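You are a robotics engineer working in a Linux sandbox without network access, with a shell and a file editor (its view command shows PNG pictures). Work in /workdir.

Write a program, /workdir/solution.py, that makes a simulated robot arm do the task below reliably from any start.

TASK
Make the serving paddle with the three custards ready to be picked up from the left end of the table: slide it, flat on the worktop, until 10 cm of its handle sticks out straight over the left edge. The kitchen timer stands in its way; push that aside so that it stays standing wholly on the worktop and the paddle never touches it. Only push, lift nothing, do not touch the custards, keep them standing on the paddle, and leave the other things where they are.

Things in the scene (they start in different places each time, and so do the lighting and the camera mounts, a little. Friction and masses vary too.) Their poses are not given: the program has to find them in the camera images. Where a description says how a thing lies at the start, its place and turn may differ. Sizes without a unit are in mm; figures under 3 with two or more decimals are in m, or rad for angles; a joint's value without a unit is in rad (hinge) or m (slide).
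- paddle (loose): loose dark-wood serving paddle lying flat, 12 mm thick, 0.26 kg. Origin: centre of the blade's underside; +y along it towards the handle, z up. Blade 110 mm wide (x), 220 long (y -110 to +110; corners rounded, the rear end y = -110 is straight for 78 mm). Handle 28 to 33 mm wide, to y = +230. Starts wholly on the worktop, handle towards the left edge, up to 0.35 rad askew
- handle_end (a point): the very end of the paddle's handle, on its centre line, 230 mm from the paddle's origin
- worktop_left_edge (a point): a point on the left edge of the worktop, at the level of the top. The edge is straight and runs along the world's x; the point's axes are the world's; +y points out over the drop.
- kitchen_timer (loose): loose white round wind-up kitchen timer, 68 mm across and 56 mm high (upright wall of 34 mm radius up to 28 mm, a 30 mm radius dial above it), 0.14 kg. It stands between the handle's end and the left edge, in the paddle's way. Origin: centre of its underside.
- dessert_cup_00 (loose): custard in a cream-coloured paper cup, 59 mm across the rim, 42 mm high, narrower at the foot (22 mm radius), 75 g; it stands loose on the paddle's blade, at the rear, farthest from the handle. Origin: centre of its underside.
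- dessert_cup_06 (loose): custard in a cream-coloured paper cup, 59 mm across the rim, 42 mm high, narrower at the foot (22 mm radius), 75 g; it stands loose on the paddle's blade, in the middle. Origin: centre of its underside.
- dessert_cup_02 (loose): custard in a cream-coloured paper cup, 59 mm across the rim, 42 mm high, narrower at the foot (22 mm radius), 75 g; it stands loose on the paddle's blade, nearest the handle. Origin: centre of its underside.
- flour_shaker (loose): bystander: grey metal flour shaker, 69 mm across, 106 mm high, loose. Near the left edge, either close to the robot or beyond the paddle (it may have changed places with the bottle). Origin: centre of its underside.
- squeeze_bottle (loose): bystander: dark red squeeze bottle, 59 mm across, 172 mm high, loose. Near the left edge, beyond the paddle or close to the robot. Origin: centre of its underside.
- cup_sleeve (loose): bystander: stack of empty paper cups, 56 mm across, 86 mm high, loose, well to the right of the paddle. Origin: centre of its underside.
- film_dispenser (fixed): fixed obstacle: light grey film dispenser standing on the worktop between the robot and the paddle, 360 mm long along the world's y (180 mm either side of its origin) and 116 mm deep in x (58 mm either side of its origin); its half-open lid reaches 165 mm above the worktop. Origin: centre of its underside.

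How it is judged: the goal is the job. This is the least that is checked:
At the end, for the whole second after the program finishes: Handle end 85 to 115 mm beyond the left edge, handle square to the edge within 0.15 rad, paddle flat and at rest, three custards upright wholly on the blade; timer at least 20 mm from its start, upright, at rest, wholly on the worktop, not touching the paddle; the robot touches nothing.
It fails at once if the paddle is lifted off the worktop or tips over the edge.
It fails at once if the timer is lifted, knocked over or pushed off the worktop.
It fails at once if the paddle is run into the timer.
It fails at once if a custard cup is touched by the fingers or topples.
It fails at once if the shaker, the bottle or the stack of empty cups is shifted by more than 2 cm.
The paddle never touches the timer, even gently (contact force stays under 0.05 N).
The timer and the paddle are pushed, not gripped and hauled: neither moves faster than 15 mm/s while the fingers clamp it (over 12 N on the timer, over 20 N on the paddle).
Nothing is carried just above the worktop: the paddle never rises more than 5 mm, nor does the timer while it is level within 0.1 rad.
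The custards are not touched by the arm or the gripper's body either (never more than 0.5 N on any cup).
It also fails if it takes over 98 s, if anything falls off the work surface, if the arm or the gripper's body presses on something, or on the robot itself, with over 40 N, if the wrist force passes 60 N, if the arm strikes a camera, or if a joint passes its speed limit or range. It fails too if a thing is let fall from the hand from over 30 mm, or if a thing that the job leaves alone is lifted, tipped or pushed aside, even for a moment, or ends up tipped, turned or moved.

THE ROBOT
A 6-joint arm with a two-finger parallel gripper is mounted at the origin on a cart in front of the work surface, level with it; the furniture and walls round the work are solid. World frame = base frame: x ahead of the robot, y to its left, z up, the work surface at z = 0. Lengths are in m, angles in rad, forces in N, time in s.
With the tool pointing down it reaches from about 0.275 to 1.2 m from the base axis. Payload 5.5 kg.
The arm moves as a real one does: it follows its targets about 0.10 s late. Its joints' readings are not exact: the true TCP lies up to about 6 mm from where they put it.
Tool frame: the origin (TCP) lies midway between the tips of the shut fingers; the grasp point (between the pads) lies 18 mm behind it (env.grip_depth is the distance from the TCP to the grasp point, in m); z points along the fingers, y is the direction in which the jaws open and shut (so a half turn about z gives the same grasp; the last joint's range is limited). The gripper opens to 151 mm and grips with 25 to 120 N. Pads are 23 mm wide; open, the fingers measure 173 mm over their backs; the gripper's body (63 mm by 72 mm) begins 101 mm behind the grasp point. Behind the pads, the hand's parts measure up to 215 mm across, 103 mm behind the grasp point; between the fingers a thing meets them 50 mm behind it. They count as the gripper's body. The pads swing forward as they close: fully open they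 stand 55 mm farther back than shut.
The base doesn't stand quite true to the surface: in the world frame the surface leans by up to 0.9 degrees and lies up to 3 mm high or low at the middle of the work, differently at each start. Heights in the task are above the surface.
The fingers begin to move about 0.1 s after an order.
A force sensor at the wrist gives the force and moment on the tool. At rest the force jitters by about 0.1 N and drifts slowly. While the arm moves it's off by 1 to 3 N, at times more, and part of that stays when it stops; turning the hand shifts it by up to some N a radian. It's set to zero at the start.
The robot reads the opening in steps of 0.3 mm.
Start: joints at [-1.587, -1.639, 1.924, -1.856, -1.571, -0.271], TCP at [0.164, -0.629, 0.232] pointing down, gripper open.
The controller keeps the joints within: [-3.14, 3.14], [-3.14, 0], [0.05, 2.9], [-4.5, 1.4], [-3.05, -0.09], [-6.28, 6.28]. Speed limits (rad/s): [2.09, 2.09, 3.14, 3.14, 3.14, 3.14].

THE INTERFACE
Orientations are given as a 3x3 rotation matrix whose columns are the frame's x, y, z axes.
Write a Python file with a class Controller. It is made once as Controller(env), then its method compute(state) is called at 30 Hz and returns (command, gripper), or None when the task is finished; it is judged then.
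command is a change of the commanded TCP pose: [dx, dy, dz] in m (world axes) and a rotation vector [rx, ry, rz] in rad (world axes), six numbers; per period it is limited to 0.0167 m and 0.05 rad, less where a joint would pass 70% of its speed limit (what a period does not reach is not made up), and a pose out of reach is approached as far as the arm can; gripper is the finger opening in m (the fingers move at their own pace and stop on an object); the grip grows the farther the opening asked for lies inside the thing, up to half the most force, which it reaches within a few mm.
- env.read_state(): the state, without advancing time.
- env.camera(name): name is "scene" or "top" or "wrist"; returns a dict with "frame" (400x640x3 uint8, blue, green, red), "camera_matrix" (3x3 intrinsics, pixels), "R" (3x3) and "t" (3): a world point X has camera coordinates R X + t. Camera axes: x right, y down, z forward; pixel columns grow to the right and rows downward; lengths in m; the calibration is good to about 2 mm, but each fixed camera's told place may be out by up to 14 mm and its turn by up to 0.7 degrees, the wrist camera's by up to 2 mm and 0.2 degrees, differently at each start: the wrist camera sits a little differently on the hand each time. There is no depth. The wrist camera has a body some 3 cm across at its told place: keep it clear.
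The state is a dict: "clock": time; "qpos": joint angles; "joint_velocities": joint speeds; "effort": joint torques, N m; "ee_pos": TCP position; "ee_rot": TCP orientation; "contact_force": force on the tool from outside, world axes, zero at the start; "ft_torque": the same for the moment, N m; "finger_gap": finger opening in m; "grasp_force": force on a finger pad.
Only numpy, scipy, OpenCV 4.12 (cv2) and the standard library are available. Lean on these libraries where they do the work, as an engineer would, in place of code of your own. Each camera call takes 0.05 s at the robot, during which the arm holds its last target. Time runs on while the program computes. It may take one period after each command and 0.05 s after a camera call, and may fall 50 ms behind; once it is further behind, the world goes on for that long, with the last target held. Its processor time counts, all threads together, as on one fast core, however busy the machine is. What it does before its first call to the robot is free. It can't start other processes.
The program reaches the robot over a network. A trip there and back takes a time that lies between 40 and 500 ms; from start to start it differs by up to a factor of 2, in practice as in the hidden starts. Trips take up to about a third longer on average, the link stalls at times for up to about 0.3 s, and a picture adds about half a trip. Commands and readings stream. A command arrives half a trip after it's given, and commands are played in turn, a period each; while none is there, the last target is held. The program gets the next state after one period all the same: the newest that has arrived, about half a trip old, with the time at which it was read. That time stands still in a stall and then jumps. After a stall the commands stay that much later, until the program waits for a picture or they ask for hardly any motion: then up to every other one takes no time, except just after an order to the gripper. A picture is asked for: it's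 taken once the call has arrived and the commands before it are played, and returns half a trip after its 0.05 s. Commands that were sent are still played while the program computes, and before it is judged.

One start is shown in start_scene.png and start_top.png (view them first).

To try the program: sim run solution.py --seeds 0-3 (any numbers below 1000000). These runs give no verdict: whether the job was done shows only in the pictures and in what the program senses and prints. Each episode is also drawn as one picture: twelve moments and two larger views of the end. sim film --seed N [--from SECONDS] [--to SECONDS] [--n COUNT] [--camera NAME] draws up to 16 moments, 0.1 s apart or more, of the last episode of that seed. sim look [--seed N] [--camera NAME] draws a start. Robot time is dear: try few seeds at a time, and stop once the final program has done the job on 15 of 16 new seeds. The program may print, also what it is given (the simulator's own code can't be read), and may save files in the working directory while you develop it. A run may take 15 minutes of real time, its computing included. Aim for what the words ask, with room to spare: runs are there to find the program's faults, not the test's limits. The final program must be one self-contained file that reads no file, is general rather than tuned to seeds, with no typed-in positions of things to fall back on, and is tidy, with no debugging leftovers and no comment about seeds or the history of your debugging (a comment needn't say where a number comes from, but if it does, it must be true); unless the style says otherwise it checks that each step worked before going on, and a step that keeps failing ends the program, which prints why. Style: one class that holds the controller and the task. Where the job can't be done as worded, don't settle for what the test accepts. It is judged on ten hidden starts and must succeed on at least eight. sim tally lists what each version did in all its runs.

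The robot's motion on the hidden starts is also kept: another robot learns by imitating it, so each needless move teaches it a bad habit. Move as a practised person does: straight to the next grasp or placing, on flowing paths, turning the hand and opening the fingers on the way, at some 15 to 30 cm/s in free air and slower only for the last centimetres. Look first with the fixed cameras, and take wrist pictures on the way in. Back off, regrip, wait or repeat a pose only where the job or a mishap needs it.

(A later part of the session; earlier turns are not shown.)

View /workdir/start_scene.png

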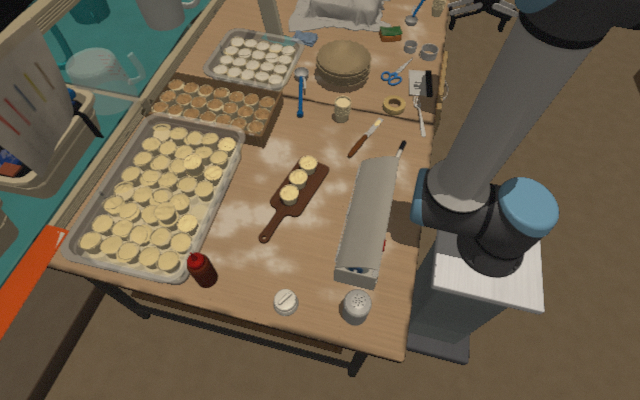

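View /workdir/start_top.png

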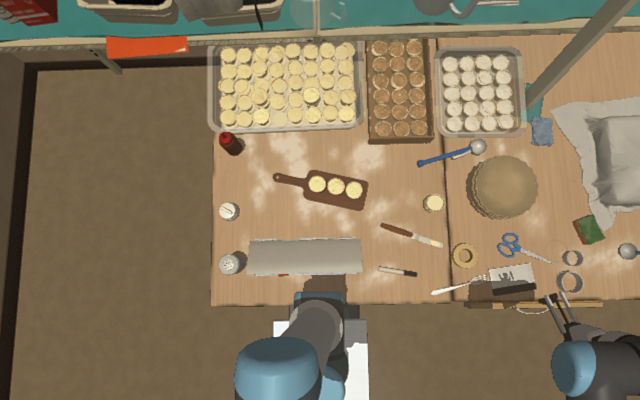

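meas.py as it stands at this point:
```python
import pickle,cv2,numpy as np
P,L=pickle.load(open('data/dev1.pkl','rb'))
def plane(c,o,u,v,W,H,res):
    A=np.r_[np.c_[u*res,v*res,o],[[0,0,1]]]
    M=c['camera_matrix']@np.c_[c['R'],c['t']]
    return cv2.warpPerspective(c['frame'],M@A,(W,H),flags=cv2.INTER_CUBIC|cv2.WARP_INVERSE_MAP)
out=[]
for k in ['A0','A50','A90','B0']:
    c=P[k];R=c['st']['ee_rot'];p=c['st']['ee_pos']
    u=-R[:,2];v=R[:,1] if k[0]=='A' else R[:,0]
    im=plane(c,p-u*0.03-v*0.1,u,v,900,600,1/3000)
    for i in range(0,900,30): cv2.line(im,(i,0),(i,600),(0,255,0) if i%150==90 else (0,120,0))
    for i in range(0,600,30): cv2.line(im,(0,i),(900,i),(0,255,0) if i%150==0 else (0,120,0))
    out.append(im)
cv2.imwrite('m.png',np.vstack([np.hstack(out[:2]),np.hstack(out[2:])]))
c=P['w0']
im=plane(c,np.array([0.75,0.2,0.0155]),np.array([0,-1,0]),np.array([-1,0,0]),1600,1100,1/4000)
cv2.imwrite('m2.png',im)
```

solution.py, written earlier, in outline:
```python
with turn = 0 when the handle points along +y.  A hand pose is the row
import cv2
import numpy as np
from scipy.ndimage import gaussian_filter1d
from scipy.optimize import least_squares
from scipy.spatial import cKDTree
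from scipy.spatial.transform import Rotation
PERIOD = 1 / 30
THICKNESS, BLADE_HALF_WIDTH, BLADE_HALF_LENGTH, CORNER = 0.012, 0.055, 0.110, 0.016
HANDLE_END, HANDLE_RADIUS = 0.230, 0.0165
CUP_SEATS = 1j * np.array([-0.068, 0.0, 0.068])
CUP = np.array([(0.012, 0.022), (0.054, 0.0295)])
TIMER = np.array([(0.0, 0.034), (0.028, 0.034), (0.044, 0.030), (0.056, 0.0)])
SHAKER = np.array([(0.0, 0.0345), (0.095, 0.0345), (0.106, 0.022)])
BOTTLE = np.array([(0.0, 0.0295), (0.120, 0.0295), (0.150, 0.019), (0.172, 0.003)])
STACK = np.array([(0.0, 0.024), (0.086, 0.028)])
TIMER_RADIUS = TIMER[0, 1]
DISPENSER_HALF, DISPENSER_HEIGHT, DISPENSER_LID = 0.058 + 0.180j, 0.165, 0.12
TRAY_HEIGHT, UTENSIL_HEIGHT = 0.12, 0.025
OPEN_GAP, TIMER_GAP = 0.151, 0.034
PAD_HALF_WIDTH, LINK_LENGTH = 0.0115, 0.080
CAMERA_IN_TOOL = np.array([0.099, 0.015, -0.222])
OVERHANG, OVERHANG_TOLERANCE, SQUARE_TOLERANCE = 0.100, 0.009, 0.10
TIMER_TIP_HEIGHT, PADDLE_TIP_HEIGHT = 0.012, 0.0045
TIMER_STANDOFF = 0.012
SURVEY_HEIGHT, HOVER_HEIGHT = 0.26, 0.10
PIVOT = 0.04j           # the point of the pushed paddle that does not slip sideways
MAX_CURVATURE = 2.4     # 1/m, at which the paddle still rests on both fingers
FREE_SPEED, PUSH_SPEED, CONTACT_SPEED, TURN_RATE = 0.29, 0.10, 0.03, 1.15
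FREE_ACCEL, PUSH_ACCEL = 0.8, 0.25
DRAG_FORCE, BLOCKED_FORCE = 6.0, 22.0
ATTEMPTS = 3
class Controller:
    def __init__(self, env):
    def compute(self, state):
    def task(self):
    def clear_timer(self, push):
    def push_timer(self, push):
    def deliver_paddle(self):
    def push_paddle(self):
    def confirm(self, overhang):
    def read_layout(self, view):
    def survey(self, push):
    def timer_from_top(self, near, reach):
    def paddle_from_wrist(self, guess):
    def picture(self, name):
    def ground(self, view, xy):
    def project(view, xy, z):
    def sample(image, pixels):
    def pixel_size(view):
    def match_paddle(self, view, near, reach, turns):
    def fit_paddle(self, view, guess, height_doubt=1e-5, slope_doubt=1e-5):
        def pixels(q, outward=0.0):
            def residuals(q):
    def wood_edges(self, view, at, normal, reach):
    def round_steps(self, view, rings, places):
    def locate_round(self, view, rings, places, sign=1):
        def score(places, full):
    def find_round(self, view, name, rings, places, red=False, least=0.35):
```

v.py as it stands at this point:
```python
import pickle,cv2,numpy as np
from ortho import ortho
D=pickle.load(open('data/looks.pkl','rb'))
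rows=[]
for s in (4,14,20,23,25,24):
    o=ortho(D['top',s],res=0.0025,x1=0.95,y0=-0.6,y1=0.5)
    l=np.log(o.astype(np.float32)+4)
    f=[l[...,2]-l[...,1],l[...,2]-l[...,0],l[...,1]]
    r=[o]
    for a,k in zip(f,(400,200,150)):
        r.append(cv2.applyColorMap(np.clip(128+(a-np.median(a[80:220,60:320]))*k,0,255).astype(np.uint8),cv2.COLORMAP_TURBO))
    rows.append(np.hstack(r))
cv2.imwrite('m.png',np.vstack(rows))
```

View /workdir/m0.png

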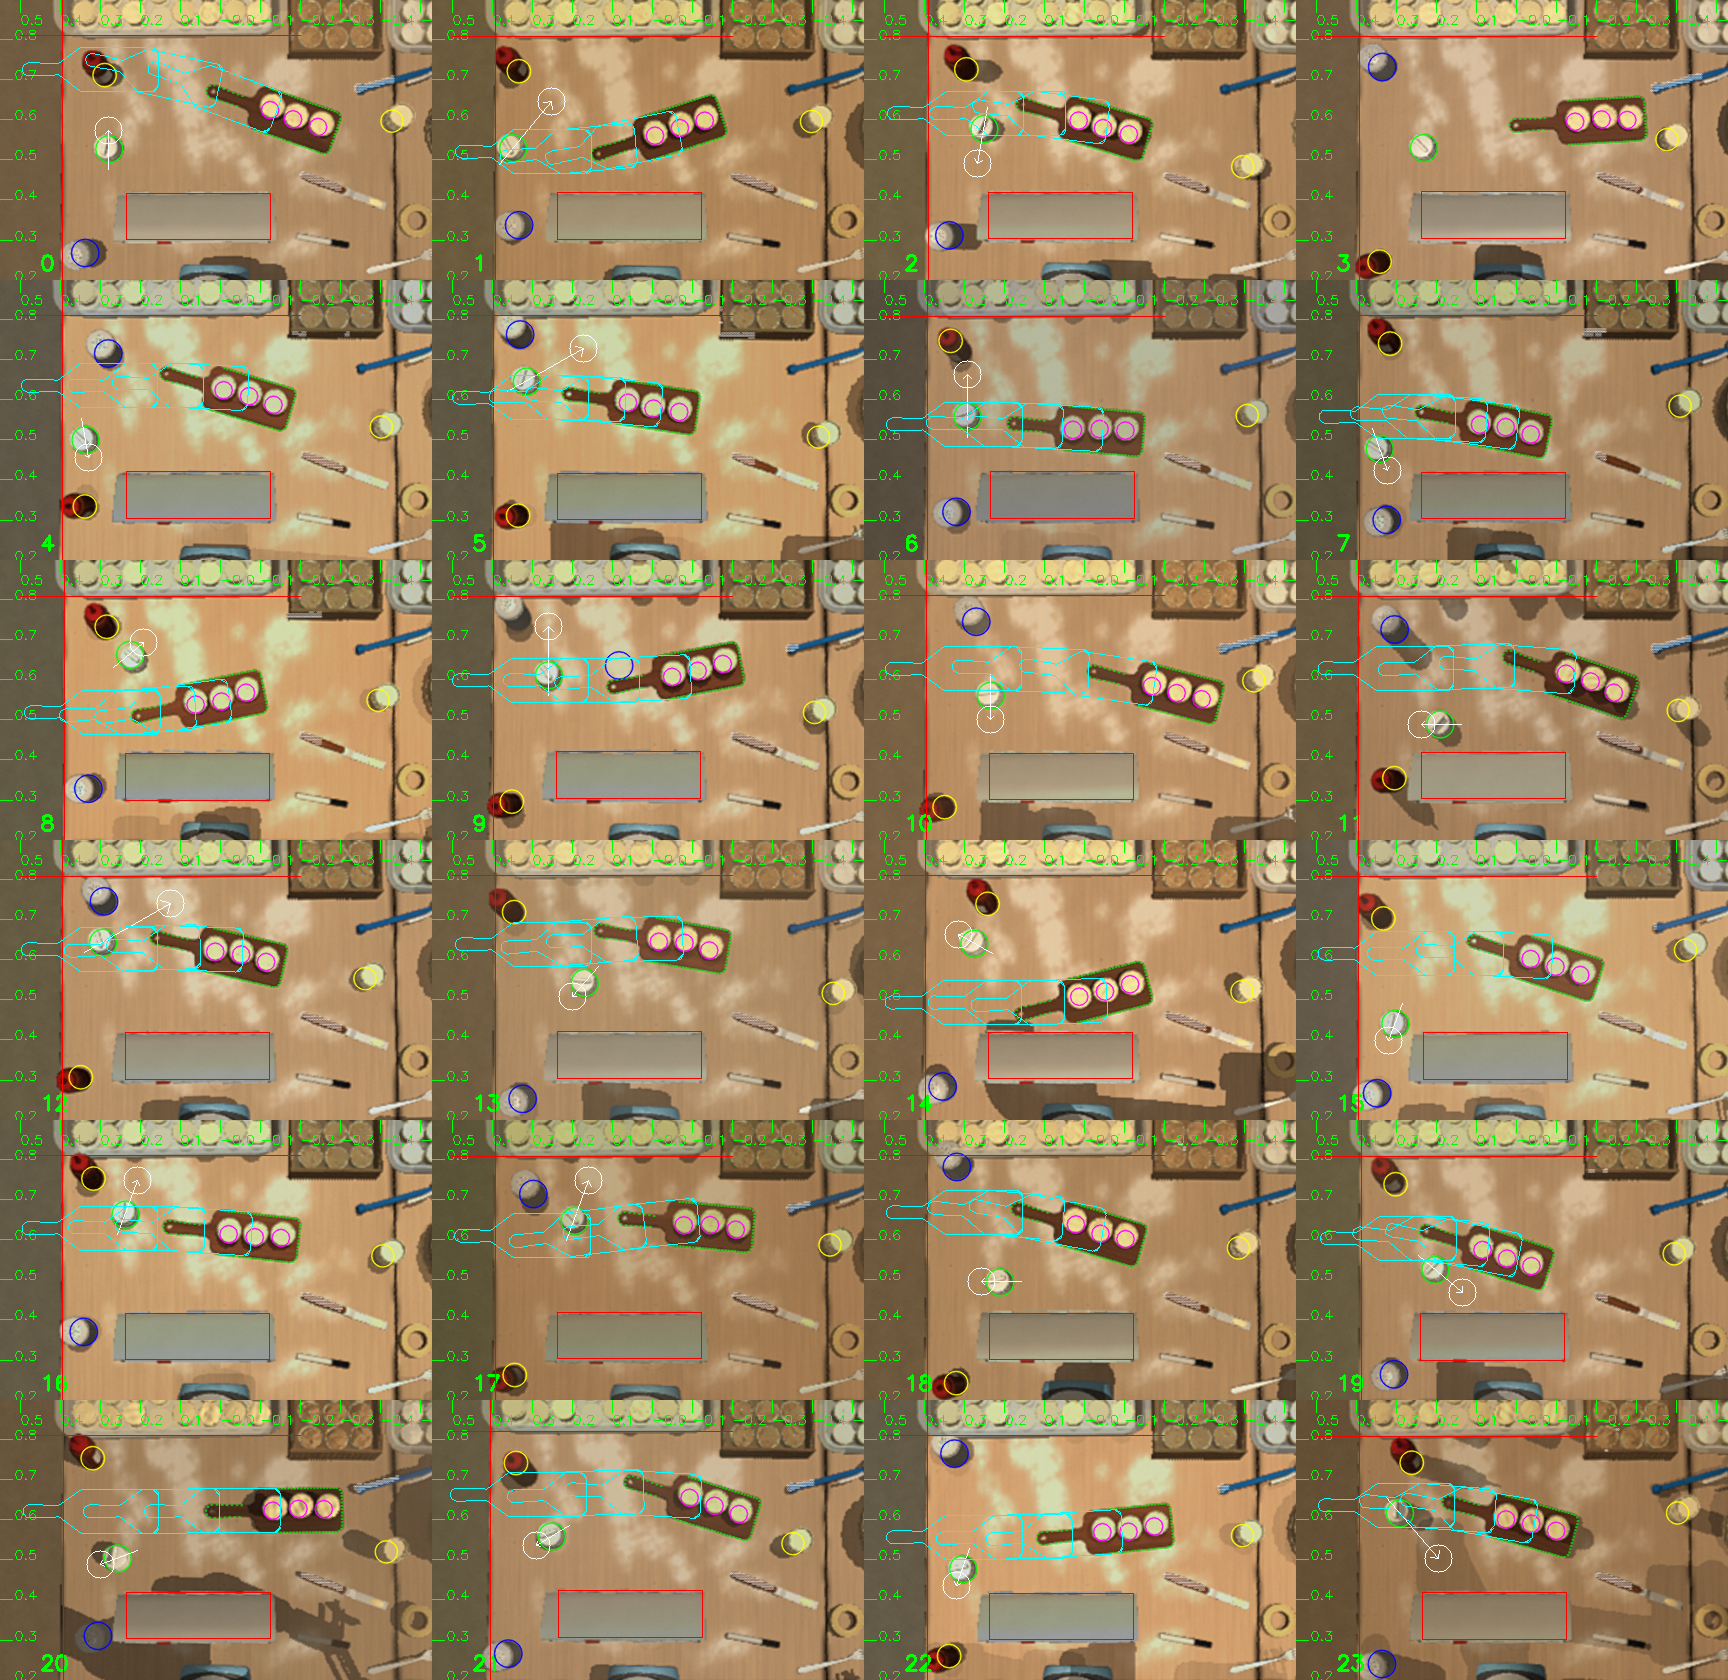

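```bash
cd /workdir; cat > st.py <<'E'
import pickle,cv2,numpy as np
import solution as S
from meas import plane
D=pickle.load(open('data/looks.pkl','rb'))
class Env:
    def camera(s,n): return D[n,s.seed]
ims=[];bs=[]
for seed in range(120):
    e=Env();e.seed=seed;c=S.Controller(e)
    try: c.read_layout(c.picture('top'))
    except RuntimeError as ex: print(seed,ex);continue
    o,t=c.paddle;l=(c.bystanders[2][0]-o)*np.exp(-1j*t);g=c.paddle_distance(np.array([c.bystanders[2][0]]),o,t)[0]-0.028
    if g<0.06:
        print(seed,'gap %.0f lat %.0f'%(g*1e3,l.real*1e3),np.round(c.cups[0]*1e3),np.round(o,3),round(t,2))
        im=plane(D['top',seed],np.array([o.real+0.15,o.imag+0.0,0.0]),np.array([0,-1,0]),np.array([-1,0,0]),300,300,0.001);cv2.putText(im,str(seed),(4,20),0,0.7,(0,255,0),2);ims.append(im)
    if seed in (6,21,0,15,3,9,24,28,35,34,17,7):
        b=c.bystanders[0][0]
        im=plane(D['top',seed],np.array([b.real+0.085,b.imag+0.085,0.0]),np.array([0,-1,0]),np.array([-1,0,0]),300,300,0.0005)
        cam=-D['top',seed]['R'].T@D['top',seed]['t'];cc=complex(*cam[:2])
        for z,r in S.BOTTLE:
            k=cam[2]/(cam[2]-z);p=cc+(b-cc)*k-b
            cv2.circle(im,(int(170-p.imag*2000),int(170-p.real*2000)),int(r*k*2000),(0,255,0))
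        bs.append(im)
ims=bs+ims
while len(ims)%6: ims.append(ims[0]*0)
cv2.imwrite('m.png',np.vstack([np.hstack(ims[i:i+6]) for i in range(0,len(ims),6)]))
E
python3 st.py
```

View /workdir/m.png

```text
3 gap 26 lat -56 (-1-65j) (0.599-0.212j) 0.06
10 gap 50 lat 77 (1-64j) (0.568-0.231j) -0.25
25 gap 24 lat -1 (-6-66j) (0.559-0.27j) -0.09
27 gap 48 lat -15 (7-64j) (0.579-0.183j) -0.12
35 gap 47 lat -127 (-2-65j) (0.577-0.207j) 0.31
45 gap 52 lat -77 (2-63j) (0.579-0.18j) 0.22
46 gap 26 lat -48 (9-66j) (0.591-0.238j) 0.08
62 gap 40 lat -4 (4-66j) (0.608-0.178j) -0.15
80 gap 20 lat -94 (5-65j) (0.578-0.26j) 0.06
83 gap 37 lat -64 -63j (0.6-0.279j) -0.14
92 gap 28 lat -76 (-1-64j) (0.631-0.259j) -0.12
101 gap 26 lat -42 (-3-65j) (0.595-0.226j) 0.06
107 gap 49 lat -56 (4-65j) (0.569-0.191j) 0.16
111 gap 54 lat -7 (6-64j) (0.562-0.216j) 0.11
117 gap 48 lat 8 (1-63j) (0.574-0.187j) -0.1
```

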